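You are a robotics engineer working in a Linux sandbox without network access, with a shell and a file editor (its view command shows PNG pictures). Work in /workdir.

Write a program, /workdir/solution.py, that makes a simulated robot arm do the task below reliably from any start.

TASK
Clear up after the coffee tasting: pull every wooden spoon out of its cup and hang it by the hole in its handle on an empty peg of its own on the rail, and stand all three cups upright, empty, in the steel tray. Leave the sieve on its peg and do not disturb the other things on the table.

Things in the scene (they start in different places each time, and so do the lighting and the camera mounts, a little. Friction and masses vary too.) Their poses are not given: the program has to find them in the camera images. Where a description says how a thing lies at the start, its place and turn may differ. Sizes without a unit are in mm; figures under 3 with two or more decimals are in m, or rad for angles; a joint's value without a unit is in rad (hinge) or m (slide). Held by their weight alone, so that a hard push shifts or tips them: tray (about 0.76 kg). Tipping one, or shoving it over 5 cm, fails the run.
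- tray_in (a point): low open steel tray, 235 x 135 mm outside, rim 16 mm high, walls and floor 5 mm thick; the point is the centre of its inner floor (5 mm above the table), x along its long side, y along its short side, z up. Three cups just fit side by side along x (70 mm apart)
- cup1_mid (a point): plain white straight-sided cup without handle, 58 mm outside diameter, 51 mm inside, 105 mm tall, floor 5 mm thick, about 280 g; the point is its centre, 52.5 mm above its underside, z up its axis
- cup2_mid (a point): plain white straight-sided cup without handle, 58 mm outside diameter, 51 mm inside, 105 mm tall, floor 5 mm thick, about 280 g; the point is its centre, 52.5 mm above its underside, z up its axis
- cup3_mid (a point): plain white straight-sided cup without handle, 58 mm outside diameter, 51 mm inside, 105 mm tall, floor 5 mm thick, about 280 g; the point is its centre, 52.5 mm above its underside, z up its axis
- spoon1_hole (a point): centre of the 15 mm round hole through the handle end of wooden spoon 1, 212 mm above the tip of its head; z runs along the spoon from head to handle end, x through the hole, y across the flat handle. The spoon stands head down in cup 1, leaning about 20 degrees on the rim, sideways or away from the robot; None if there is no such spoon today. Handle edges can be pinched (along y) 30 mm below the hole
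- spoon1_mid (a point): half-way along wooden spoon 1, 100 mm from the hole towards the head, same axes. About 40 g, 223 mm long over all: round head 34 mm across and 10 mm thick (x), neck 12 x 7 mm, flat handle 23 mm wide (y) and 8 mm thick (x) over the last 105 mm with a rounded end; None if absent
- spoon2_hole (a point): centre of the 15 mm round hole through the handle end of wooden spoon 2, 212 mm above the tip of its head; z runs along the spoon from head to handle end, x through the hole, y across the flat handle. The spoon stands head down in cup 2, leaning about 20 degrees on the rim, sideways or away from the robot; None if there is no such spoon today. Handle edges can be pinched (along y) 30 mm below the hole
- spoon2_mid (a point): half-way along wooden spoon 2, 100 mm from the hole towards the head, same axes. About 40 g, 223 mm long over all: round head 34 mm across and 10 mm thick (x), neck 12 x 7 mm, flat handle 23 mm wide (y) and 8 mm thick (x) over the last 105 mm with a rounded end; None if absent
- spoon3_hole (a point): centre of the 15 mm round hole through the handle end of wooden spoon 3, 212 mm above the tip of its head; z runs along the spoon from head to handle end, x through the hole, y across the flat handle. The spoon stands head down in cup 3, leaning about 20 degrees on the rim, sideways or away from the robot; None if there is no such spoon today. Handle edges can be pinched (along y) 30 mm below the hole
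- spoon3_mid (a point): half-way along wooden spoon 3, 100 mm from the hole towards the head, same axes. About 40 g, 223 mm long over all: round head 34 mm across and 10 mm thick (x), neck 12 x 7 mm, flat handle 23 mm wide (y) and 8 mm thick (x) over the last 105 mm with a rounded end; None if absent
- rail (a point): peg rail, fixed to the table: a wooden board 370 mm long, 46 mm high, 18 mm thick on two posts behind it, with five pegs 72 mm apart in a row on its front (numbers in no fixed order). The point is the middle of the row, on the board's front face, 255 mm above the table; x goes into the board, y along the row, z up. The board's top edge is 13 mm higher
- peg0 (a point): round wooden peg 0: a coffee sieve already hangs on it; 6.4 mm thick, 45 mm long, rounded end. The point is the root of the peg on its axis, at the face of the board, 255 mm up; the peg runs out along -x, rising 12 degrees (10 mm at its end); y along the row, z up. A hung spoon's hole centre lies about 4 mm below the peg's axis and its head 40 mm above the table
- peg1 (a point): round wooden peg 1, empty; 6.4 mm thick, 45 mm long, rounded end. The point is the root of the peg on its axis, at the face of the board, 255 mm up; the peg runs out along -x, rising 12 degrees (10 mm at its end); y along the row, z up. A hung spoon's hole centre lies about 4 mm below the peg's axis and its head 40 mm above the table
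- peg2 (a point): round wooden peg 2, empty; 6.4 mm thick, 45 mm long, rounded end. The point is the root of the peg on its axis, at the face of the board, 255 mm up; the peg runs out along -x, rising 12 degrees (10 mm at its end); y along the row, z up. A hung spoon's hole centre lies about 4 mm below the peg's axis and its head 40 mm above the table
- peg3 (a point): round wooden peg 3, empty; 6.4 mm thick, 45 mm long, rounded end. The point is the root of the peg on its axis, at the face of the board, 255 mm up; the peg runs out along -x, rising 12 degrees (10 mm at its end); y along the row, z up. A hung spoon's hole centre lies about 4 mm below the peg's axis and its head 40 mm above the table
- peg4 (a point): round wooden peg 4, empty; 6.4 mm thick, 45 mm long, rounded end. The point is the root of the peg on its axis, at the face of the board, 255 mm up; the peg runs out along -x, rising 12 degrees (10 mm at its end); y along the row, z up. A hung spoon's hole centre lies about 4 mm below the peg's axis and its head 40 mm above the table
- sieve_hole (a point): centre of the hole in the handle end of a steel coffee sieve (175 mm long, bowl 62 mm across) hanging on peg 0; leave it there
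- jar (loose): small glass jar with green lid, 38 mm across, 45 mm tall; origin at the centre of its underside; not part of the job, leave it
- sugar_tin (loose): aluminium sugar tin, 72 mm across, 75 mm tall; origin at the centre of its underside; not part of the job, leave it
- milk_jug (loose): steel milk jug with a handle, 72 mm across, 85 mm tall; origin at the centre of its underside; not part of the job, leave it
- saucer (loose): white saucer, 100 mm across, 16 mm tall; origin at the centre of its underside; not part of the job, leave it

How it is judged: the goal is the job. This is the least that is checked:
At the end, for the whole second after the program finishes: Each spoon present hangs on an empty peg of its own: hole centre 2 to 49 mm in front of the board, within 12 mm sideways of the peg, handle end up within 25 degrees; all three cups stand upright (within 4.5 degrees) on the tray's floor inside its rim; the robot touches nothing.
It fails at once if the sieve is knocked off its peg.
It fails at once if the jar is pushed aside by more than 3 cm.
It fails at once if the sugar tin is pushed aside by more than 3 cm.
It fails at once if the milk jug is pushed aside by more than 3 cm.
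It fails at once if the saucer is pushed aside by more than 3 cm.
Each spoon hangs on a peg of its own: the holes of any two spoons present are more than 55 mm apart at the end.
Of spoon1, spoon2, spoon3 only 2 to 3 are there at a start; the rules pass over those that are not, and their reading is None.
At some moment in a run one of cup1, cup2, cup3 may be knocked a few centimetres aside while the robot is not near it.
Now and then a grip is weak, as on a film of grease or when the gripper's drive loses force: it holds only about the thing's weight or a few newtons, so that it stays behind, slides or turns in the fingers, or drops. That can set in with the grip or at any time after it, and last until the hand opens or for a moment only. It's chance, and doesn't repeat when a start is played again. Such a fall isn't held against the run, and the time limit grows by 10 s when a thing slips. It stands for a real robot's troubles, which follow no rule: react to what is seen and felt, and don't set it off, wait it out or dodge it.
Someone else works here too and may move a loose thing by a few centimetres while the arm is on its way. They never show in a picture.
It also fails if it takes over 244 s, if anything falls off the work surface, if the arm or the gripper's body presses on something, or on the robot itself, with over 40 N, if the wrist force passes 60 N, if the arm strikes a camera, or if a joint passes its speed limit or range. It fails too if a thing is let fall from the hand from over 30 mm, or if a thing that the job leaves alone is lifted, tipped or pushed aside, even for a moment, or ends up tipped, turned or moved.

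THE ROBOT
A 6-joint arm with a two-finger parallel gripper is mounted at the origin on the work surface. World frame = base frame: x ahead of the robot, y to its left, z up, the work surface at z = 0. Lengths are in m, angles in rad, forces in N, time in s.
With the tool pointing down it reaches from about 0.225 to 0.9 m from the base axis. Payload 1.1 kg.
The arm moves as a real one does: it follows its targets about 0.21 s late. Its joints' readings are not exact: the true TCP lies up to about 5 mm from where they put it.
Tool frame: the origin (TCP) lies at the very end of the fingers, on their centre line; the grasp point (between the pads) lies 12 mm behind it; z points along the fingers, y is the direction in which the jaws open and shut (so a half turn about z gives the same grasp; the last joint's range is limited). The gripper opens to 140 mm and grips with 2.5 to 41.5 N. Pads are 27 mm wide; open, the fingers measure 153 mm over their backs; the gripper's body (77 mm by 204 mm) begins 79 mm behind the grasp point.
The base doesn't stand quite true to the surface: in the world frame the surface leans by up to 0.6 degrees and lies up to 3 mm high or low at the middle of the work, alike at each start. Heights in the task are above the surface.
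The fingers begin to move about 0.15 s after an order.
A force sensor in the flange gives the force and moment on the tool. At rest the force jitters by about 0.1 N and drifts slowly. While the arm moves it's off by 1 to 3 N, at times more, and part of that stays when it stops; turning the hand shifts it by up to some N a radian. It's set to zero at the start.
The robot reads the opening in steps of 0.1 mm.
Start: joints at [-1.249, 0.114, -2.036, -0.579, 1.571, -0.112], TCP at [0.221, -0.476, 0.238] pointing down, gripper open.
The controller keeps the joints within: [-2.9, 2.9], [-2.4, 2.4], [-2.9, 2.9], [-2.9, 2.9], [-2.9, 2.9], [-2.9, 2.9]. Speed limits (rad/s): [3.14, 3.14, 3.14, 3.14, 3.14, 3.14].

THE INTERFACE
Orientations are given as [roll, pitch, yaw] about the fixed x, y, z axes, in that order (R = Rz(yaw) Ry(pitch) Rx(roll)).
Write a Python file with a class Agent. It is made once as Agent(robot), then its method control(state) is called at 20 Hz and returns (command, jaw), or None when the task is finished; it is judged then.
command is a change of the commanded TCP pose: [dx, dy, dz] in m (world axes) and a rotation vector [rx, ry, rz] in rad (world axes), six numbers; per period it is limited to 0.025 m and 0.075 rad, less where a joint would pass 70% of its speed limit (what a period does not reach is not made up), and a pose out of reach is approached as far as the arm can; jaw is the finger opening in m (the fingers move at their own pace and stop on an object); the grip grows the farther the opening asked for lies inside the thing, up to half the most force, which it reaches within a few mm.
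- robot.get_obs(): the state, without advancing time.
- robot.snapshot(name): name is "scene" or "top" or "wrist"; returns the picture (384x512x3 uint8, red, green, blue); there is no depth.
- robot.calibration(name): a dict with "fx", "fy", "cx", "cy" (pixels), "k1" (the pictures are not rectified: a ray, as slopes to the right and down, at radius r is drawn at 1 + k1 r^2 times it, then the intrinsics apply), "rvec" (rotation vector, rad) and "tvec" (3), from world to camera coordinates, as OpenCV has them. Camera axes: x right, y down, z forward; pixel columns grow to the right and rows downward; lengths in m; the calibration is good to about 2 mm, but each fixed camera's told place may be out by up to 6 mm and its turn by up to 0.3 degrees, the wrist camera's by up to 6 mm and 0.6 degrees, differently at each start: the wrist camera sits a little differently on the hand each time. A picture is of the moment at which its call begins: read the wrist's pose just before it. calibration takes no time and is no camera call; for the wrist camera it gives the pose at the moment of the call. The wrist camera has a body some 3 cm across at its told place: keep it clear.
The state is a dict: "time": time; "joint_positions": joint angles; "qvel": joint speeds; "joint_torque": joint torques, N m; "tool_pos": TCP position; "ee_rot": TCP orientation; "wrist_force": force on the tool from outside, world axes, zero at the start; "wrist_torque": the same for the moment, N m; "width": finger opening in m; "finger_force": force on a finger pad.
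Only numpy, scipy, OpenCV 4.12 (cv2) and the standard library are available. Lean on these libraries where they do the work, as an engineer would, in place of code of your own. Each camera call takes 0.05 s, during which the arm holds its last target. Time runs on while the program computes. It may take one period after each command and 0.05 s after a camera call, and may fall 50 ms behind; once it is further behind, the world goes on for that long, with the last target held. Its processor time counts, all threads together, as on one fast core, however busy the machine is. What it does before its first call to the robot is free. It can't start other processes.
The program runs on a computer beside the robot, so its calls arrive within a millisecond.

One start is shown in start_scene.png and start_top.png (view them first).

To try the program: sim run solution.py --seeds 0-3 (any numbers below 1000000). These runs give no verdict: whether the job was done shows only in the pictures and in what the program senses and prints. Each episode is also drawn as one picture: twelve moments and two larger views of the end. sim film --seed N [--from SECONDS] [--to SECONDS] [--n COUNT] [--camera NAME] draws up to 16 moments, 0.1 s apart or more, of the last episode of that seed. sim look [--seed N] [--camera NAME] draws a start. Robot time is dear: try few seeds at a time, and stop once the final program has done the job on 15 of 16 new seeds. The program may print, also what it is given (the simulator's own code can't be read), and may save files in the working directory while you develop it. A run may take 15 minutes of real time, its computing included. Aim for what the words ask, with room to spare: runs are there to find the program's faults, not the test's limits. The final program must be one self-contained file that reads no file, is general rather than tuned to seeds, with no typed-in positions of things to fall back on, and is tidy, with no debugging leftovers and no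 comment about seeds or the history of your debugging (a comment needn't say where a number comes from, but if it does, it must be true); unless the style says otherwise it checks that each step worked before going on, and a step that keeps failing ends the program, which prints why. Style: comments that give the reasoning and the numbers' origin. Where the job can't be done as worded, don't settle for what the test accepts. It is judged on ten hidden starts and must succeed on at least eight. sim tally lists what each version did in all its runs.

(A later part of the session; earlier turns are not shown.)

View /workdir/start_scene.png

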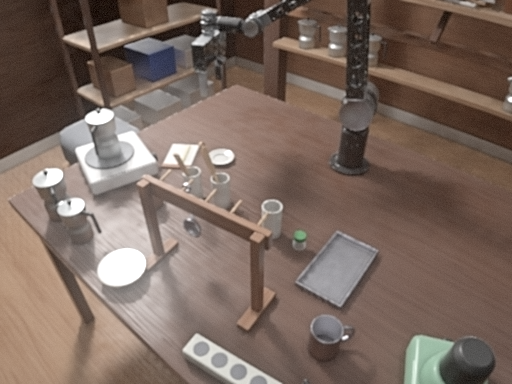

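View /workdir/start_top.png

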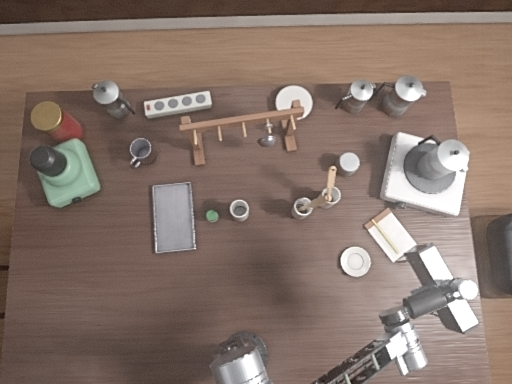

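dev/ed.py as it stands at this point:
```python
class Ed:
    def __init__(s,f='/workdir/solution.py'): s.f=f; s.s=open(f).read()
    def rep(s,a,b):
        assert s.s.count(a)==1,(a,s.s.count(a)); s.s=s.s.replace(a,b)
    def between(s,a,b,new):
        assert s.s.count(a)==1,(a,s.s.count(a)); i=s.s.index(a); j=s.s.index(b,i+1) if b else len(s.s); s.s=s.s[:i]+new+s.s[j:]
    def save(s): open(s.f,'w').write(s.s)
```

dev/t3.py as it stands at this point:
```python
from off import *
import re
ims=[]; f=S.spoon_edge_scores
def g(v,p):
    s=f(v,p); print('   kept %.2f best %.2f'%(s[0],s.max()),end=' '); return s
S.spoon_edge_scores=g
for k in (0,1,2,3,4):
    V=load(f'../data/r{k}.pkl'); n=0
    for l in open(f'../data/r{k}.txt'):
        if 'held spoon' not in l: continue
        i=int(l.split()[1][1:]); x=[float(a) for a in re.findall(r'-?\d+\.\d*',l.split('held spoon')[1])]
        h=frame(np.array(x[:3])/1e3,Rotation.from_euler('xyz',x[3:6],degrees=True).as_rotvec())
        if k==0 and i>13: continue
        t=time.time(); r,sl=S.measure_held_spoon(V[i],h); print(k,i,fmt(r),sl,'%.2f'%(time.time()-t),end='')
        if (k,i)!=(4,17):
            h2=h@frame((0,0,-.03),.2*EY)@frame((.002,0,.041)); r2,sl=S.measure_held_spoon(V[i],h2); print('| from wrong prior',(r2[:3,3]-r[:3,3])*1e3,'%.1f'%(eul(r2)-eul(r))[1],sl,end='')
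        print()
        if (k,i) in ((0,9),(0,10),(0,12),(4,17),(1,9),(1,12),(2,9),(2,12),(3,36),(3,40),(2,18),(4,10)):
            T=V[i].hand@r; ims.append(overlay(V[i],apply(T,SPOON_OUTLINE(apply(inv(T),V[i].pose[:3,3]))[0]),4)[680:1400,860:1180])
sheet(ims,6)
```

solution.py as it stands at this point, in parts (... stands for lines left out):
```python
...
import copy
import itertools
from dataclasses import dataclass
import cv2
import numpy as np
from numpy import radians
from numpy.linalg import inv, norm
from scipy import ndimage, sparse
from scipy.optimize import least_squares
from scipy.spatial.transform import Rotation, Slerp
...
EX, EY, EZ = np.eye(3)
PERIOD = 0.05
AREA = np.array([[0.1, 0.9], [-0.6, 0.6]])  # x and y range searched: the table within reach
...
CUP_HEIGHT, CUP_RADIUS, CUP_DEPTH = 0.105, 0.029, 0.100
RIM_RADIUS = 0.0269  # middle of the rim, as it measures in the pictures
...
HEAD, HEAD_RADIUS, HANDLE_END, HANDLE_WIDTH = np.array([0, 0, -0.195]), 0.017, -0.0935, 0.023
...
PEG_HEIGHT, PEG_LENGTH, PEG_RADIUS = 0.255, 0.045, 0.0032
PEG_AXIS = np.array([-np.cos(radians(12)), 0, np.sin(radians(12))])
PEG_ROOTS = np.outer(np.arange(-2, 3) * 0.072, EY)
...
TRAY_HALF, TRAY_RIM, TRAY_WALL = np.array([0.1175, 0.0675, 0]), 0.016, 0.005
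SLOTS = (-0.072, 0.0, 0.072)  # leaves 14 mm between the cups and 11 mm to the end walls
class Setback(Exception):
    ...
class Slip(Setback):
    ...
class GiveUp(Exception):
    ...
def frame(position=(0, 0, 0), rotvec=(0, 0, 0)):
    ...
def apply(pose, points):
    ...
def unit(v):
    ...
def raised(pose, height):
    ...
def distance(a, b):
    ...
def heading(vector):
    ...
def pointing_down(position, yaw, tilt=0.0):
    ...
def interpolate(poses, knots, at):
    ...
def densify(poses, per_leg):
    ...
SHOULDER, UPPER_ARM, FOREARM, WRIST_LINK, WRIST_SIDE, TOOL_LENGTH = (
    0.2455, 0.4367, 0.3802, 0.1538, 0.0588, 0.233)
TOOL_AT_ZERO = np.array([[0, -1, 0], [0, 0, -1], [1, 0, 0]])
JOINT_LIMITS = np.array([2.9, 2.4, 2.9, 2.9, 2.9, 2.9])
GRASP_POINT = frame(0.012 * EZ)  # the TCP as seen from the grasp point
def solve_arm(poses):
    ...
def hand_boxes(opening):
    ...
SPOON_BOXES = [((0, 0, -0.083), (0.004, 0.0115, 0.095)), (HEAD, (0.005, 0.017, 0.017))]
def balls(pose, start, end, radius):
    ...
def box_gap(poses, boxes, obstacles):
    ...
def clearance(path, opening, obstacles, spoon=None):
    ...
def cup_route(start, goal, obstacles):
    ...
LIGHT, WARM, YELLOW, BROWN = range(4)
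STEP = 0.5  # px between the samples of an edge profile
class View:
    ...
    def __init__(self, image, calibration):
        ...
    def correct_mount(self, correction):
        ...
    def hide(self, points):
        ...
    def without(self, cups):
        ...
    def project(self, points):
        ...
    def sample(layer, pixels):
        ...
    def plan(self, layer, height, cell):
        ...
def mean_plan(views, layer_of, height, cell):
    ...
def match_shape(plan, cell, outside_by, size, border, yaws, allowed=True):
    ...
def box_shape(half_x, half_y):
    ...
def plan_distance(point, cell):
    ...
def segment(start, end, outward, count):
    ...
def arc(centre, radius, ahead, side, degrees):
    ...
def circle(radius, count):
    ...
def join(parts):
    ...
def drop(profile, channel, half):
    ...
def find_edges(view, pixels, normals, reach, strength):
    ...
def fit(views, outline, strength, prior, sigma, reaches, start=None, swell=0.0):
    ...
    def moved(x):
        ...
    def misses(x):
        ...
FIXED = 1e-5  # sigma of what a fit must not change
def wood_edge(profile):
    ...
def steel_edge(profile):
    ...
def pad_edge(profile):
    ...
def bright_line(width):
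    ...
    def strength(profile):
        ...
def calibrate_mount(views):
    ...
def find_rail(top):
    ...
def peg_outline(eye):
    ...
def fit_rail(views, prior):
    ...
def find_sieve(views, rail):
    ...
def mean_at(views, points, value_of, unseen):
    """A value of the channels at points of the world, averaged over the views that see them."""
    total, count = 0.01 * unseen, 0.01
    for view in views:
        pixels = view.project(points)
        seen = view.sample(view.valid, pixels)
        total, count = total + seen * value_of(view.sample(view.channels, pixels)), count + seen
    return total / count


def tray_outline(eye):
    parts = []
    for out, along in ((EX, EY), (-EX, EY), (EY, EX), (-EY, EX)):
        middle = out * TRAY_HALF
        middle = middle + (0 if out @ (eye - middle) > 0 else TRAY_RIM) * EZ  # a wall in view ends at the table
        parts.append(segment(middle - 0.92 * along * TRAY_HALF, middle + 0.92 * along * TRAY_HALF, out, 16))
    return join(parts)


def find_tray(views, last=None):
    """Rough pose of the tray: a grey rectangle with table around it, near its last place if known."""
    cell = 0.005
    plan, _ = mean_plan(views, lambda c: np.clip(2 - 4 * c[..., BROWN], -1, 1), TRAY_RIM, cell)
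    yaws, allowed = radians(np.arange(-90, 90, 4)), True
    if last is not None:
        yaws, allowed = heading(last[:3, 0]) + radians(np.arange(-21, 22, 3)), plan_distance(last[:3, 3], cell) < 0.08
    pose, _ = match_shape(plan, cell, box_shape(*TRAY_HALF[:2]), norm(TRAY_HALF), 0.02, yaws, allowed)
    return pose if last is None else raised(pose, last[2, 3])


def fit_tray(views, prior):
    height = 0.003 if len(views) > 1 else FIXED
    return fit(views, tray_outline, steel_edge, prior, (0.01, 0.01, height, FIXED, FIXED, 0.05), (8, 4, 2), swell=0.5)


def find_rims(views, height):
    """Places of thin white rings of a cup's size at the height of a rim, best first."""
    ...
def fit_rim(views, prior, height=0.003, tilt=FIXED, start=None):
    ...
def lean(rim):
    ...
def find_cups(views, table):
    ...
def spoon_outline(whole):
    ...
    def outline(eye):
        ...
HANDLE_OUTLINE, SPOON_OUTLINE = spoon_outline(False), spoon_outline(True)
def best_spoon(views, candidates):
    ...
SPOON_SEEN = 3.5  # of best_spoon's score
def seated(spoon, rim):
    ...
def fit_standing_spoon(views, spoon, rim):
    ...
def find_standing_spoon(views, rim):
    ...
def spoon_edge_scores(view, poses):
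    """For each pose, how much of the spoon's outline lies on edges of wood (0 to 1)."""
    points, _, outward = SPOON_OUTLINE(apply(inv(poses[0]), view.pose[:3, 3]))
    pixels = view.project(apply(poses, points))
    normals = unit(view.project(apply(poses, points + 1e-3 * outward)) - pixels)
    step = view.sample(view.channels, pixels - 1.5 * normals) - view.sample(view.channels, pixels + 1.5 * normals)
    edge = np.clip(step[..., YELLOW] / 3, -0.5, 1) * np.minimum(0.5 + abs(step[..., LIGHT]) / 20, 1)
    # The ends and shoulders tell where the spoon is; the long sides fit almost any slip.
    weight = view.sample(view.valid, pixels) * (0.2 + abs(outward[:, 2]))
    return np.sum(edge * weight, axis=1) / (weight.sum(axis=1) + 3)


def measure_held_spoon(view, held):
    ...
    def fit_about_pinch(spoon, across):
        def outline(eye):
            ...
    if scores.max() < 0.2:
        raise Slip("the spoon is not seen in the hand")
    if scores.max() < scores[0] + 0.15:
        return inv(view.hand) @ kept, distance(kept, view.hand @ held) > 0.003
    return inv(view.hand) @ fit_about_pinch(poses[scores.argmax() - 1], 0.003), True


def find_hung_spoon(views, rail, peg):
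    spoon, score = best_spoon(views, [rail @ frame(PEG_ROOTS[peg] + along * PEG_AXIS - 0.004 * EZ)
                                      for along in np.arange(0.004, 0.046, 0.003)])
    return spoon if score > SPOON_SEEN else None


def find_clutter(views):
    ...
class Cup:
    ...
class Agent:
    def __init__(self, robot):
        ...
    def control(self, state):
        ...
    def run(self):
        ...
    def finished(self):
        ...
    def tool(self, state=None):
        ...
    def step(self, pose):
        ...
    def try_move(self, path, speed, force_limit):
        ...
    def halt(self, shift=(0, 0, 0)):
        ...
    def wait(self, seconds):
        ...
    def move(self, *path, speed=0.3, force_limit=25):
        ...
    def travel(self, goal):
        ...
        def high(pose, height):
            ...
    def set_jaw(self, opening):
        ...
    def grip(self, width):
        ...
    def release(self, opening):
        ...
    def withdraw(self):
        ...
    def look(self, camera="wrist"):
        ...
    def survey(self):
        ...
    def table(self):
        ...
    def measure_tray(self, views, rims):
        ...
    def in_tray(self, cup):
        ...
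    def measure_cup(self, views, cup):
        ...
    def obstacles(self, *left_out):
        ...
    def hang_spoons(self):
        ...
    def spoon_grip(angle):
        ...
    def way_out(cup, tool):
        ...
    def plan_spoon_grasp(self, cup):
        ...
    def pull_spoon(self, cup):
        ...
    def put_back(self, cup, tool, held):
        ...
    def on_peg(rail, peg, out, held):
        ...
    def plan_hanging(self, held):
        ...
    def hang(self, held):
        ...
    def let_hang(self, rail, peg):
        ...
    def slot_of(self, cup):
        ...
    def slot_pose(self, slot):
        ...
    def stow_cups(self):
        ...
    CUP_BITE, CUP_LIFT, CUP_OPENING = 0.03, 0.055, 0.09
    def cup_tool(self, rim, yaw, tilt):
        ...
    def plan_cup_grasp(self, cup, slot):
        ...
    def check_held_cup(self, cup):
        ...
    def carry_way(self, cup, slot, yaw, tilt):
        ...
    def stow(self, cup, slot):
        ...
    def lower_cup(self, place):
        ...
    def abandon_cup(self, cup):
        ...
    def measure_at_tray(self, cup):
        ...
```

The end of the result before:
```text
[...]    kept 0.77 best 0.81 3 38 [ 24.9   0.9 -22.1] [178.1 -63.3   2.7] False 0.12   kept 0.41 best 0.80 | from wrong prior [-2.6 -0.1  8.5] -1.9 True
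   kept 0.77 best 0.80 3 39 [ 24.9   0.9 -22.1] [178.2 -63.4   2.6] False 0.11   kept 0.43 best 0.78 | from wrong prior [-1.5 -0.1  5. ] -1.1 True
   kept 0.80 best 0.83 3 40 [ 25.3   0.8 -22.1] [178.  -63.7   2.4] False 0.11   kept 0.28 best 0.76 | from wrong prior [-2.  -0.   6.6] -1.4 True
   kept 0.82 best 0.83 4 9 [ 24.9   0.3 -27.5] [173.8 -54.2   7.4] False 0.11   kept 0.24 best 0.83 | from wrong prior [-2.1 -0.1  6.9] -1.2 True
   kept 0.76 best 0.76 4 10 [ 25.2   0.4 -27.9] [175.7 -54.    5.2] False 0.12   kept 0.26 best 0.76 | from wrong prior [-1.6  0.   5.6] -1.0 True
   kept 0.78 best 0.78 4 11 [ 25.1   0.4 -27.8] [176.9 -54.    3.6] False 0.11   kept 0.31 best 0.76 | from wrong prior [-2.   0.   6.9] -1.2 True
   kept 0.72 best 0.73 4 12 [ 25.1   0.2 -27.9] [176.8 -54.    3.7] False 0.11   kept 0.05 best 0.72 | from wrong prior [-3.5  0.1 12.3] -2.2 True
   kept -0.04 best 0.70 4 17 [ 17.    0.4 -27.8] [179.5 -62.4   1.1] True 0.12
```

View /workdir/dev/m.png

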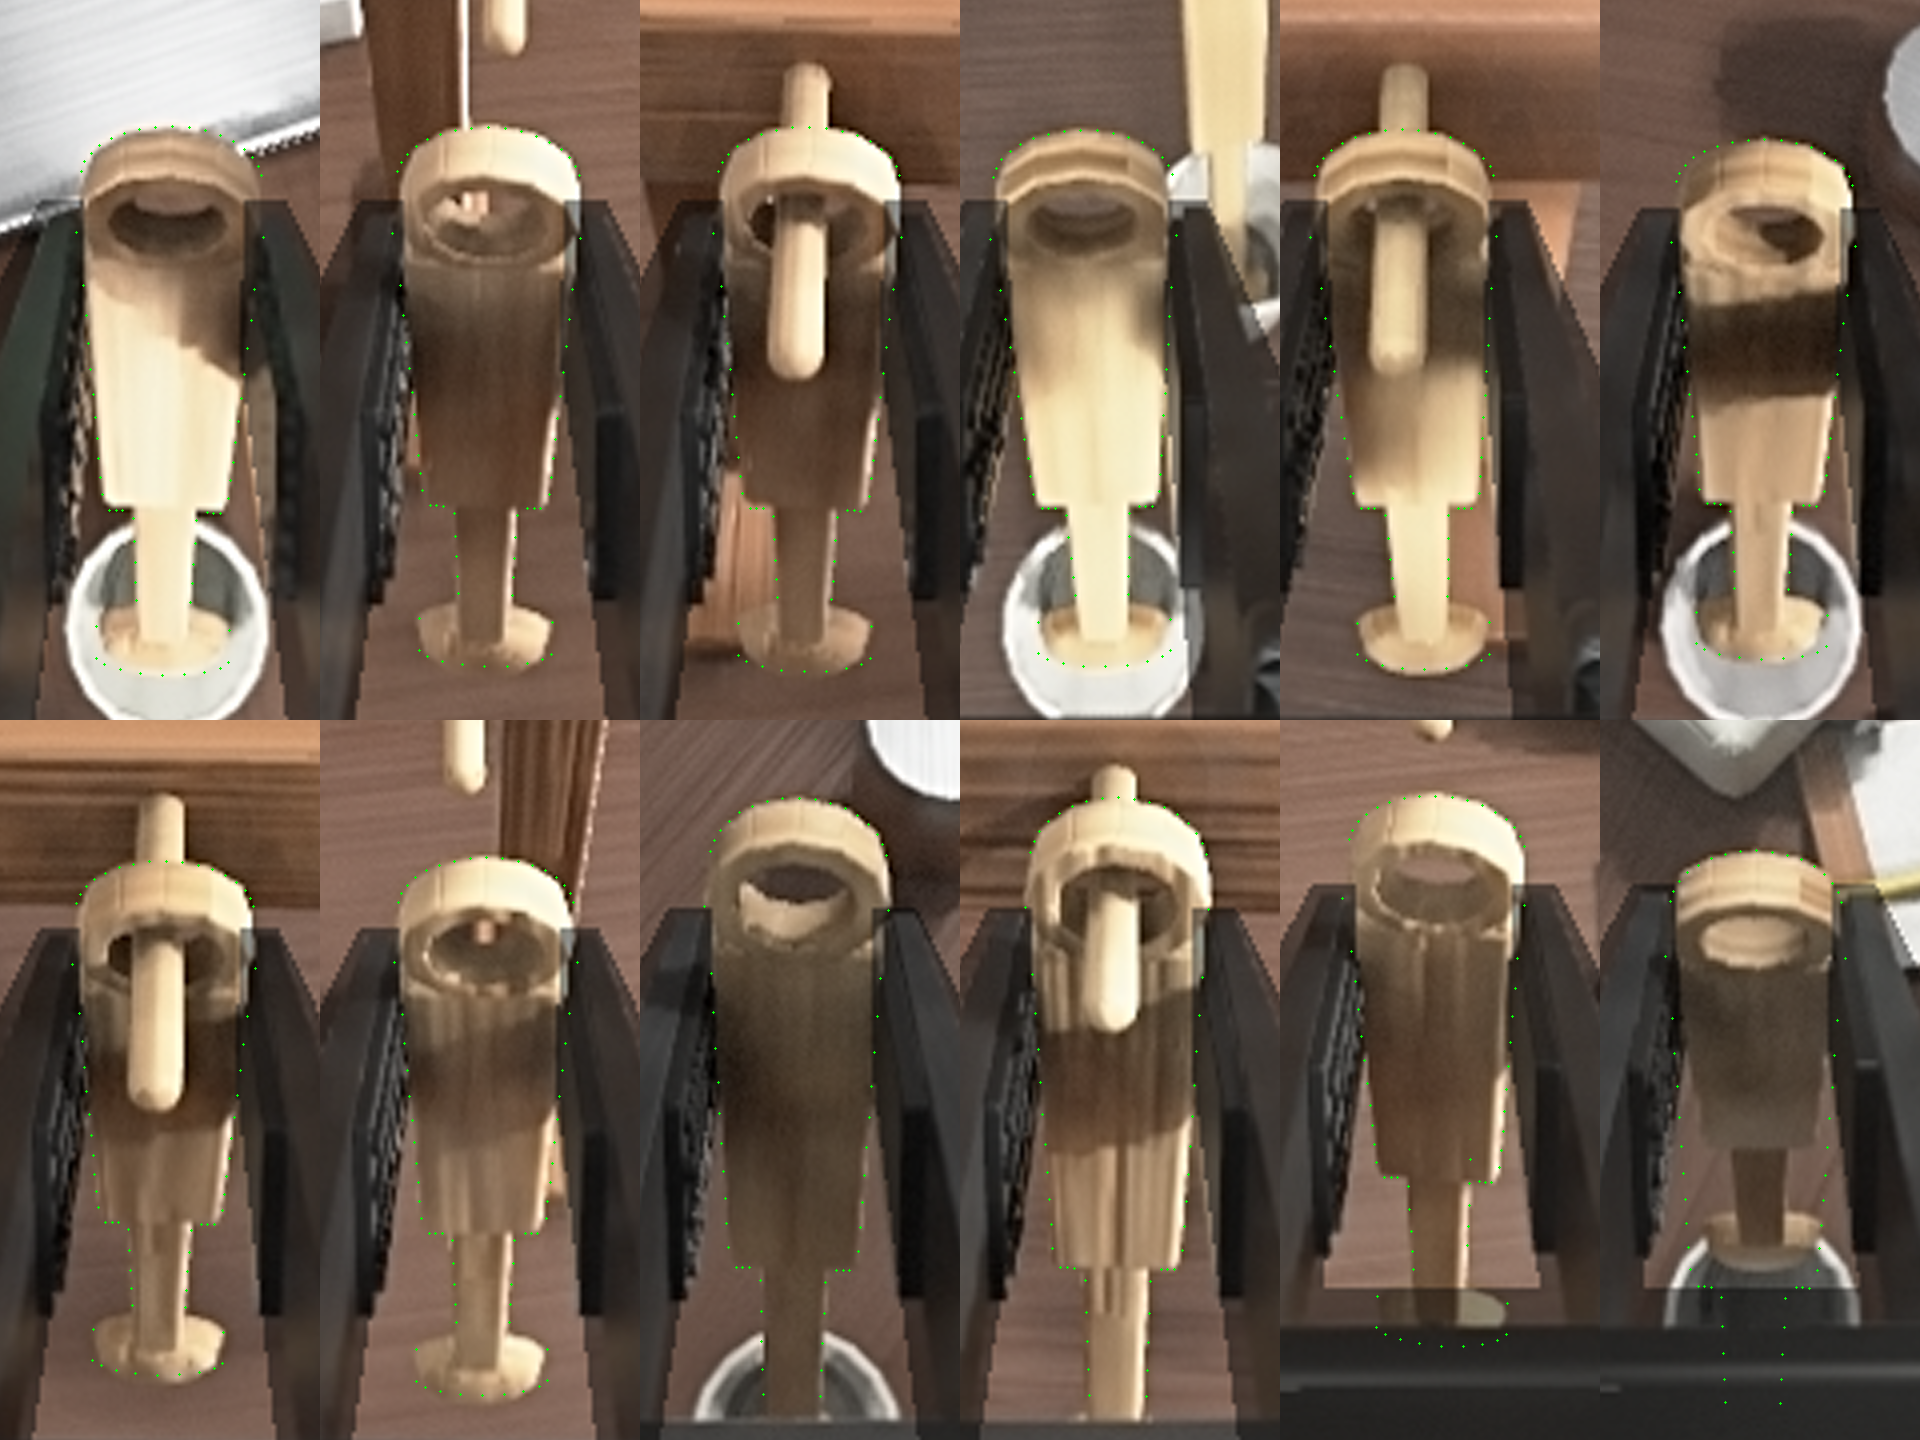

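```bash
cd /workdir/dev; python3 - <<'E'
from ed import Ed
e=Ed(); rep=e.rep
e.between("    # The ends and shoulders tell","def find_hung_spoon(",'''    seen = view.sample(view.valid, pixels)
    # Ends and shoulders count most: the long sides fit almost any slip.  Hidden points count as faint.
    return np.average(seen * edge + 0.15 * (1 - seen), axis=1, weights=0.2 + abs(outward[:, 2]))


def measure_held_spoon(view, held):
    """Pose of the spoon in the hand, given the last one, and whether it has slipped since."""
    pinch = frame(apply(inv(held), -GRASP_POINT[:3, 3])[2] * EZ)
    before = view.hand @ held @ pinch

    def outline(eye):
        points, along, outward = SPOON_OUTLINE(eye + pinch[:3, 3])
        return points - pinch[:3, 3], along, outward

    # One picture tells depth poorly, so unless it has slipped the spoon keeps its place across the pads.
    kept, _ = fit([view], outline, wood_edge, before, (0.0001, 0.001, 0.003, 0.02, 0.05, 0.05), (3, 1.5), swell=0.7)
    shifts = np.array([frame((x, 0, z)) for x in np.arange(-0.006, 0.0061, 0.002) for z in np.arange(-0.03, 0.0101, 0.001)])
    turns = np.array([frame(rotvec=angle * EY) for angle in radians(np.arange(-27, 27.1, 1))])
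    slips = np.concatenate([[np.eye(4)], (shifts[:, None] @ turns).reshape(-1, 4, 4)])
    score = spoon_edge_scores(view, [kept @ inv(pinch)])[0]
    if score < 0.55:
        scores = spoon_edge_scores(view, kept @ slips @ inv(pinch)) - 10 * abs(slips[:, 0, 3])
        if scores.max() < 0.25:
            raise Slip("the spoon is not seen in the hand")
        if scores.max() > 1.3 * score:
            kept, _ = fit([view], outline, wood_edge, before, (0.001, 0.001, 0.03, 0.02, 0.3, 0.05), (2.5, 1.5),
                          start=kept @ slips[scores.argmax()], swell=0.2)
    now = inv(view.hand) @ kept @ inv(pinch)
    return now, distance(now, held) > 0.003 or norm(apply(now, HEAD) - apply(held, HEAD)) > 0.012


''')
rep("    pixels = view.project(apply(poses, points))\n","    pixels = view.project(apply(poses, points))\n")
rep("spoon_edge_scores(view, [kept @ inv(pinch)])","spoon_edge_scores(view, kept[None] @ inv(pinch))")
e.save()
E
sed -i "s/print('   kept %.2f best %.2f'%(s\[0\],s.max()),end=' ')/print('[%.2f]'%s.max(),end=' ')/" t3.py; python3 t3.py
```

View /workdir/dev/m.png

```text
[0.89] 0 9 [ 23.9   1.1 -27.9] [178.1 -55.1   2.6] False 0.03[0.22] [0.89] | from wrong prior [-0.4  0.1  0.8] 0.3 True
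[0.73] 0 10 [ 24.    0.7 -28.4] [177.7 -54.5   2.7] False 0.03[0.12] [0.69] | from wrong prior [0. 0. 0.] -0.0 True
[0.64] 0 11 [ 23.7   0.7 -28. ] [178.7 -54.7   1.8] False 0.03[0.19] [0.64] | from wrong prior [ 0.1  0.  -0.1] 0.0 True
[0.62] 0 12 [ 24.    0.8 -28.1] [178.4 -54.9   2.1] False 0.03[0.05] [0.61] | from wrong prior [-6.8 -0.1 18.5] -21.0 True
[0.63] 0 13 [ 23.7   0.7 -28. ] [179.3 -54.7   0.9] False 0.03[0.18] [0.62] | from wrong prior [ 0.2  0.1 -0.2] 0.2 True
[0.88] 1 9 [ 23.4   0.5 -28. ] [-178.6  -54.6   -1.8] False 0.04[0.13] [0.87] | from wrong prior [-0.4  0.2  1. ] 0.0 True
[0.90] 1 10 [ 23.4   0.5 -27.9] [-179.3  -54.8   -0.9] False 0.03[0.36] [0.90] | from wrong prior [-0.5  0.   1.2] 0.0 True
[0.91] 1 11 [ 23.3   0.5 -27.8] [-179.6  -54.7   -0.5] False 0.03[0.27] [0.90] | from wrong prior [-0.6 -0.1  1.3] 0.0 True
[0.91] 1 12 [ 23.3   0.6 -27.8] [-179.9  -54.8   -0.1] False 0.03[0.20] [0.90] | from wrong prior [-0.6 -0.1  1.4] -0.0 True
[0.87] 1 17 [ 23.7   0.4 -27.8] [176.8 -54.6   4.1] False 0.03[0.23] [0.88] | from wrong prior [-0.3 -0.1  0.5] 0.1 True
[0.93] 1 18 [ 23.7   0.6 -27.8] [174.9 -54.7   6.5] False 0.02[0.28] [0.90] | from wrong prior [-0.4 -0.1  0.9] -0.0 True
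[0.91] 1 19 [ 23.6   0.6 -27.8] [174.8 -54.6   6.5] False 0.02[0.31] [0.91] | from wrong prior [-0.4 -0.1  0.9] -0.1 True
[0.88] 1 20 [ 23.7   0.7 -27.8] [174.9 -54.6   6.5] False 0.02[0.18] [0.87] | from wrong prior [-0.4 -0.1  0.9] -0.0 True
[0.86] 1 31 [ 24.2   0.4 -27.7] [179.2 -54.7   1.2] False 0.03[0.26] [0.86] | from wrong prior [-0.3  0.1  0.4] 0.2 True
[0.93] 1 32 [ 24.2   0.3 -27.7] [178.1 -54.8   2.3] False 0.03[0.29] [0.93] | from wrong prior [-0.4 -0.   0.9] 0.0 True
[0.93] 1 33 [ 24.1   0.3 -27.7] [177.5 -54.7   3.1] False 0.03[0.30] [0.92] | from wrong prior [-0.4 -0.   0.8] -0.0 True
[0.92] 1 34 [ 24.2   0.4 -27.7] [177.7 -54.8   2.9] False 0.03[0.15] [0.92] | from wrong prior [-0.4 -0.   0.9] 0.0 True
[0.86] 2 9 [ 23.6   0.7 -27.8] [179.  -54.1   1.4] False 0.04[0.10] [0.87] | from wrong prior [-0.3 -0.   0.2] 0.2 True
[0.83] 2 10 [ 23.7   0.7 -28.2] [179.9 -53.8   0.4] False 0.03[0.25] [0.84] | from wrong prior [-0.3 -0.   0.4] 0.1 True
[0.84] 2 11 [ 23.7   0.7 -28.1] [179.4 -54.    0.9] False 0.03[0.18] [0.86] | from wrong prior [-0.2  0.   0.1] 0.3 True
[0.82] 2 12 [ 23.5   0.8 -28. ] [179.3 -53.8   1.4] False 0.03[0.15] [0.81] | from wrong prior [-0.1 -0.   0.3] -0.0 True
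[0.83] 2 17 [ 23.1   0.5 -26.6] [-177.6  -55.4   -2.6] False 0.03[0.18] [0.81] | from wrong prior [ 0.  -0.1  0.1] -0.1 True
[0.86] 2 18 [ 23.4   0.9 -26.9] [-179.1  -55.4   -0.9] False 0.03[0.29] [0.85] | from wrong prior [-0.3  0.1  0.6] -0.1 True
[0.78] 2 19 [ 23.3   0.9 -26.7] [-177.2  -55.5   -3.2] False 0.03[0.24] [0.79] | from wrong prior [-0.2  0.   0.4] 0.3 True
[0.78] 2 20 [ 23.2   0.6 -26.8] [-177.4  -55.4   -3.1] False 0.03[0.07] [0.76] | from wrong prior [-0.2  0.2  0.4] 0.2 True
[0.71] 3 18 [ 23.3   0.6 -28. ] [177.4 -55.    3.6] False 0.03[0.11] [0.72] | from wrong prior [-0.4 -0.   0.9] 0.0 True
[0.88] 3 19 [ 23.    0.8 -27.9] [176.  -54.7   5. ] False 0.03[0.30] [0.88] | from wrong prior [-0.  0. -0.] 0.1 True
[0.84] 3 20 [ 23.2   0.6 -27.7] [178.8 -55.2   1.2] False 0.03[0.23] [0.85] | from wrong prior [-0.4  0.1  0.4] 0.3 True
[0.83] 3 21 [ 23.2   0.7 -27.7] [177.3 -55.3   3.1] False 0.03[0.21] [0.85] | from wrong prior [-0.4  0.   0.5] 0.4 True
[0.85] 3 22 [ 23.3   0.8 -27.8] [178.  -55.2   2.2] False 0.03[0.20] [0.83] | from wrong prior [-0.4 -0.1  0.4] 0.4 True
[0.66] 3 36 [ 25.2   0.8 -22.1] [177.6 -63.7   3.4] False 0.02[0.21] [0.68] | from wrong prior [-0.3 -0.   0.4] 0.1 True
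[0.74] 3 37 [ 24.8   0.9 -22.2] [178.3 -63.2   2.5] False 0.03[0.37] [0.74] | from wrong prior [ 0.2 -0.   0.1] -0.3 True
[0.68] 3 38 [ 24.9   0.9 -22.1] [178.1 -63.3   2.7] False 0.03[0.37] [0.72] | from wrong prior [ 0.1 -0.   0.1] -0.1 True
[0.69] 3 39 [ 24.9   0.9 -22.1] [178.2 -63.4   2.6] False 0.03[0.39] [0.70] | from wrong prior [ 0.  -0.   0.1] -0.1 True
[0.71] 3 40 [ 25.3   0.8 -22.1] [178.  -63.7   2.4] False 0.03[0.27] [0.67] | from wrong prior [-0.2  0.   0.2] 0.2 True
[0.70] 4 9 [ 24.9   0.3 -27.5] [173.8 -54.2   7.4] False 0.03[0.23] [0.71] | from wrong prior [-0.2 -0.1  0.2] 0.1 True
[0.65] 4 10 [ 25.2   0.4 -27.9] [175.7 -54.    5.2] False 0.03[0.25] [0.67] | from wrong prior [-0.1 -0.   0.3] -0.1 True
[0.67] 4 11 [ 25.1   0.4 -27.8] [176.9 -54.    3.6] False 0.03[0.29] [0.67] | from wrong prior [-0.1 -0.   0.3] -0.0 True
[0.62] 4 12 [ 25.1   0.2 -27.9] [176.8 -54.    3.7] False 0.03[0.08] [0.64] | from wrong prior [ 0.  -0.   0.1] 0.0 True
[0.01] [0.69] 4 17 [ 18.8   0.1 -28.1] [-179.5  -46.6   -0.9] True 0.25
```

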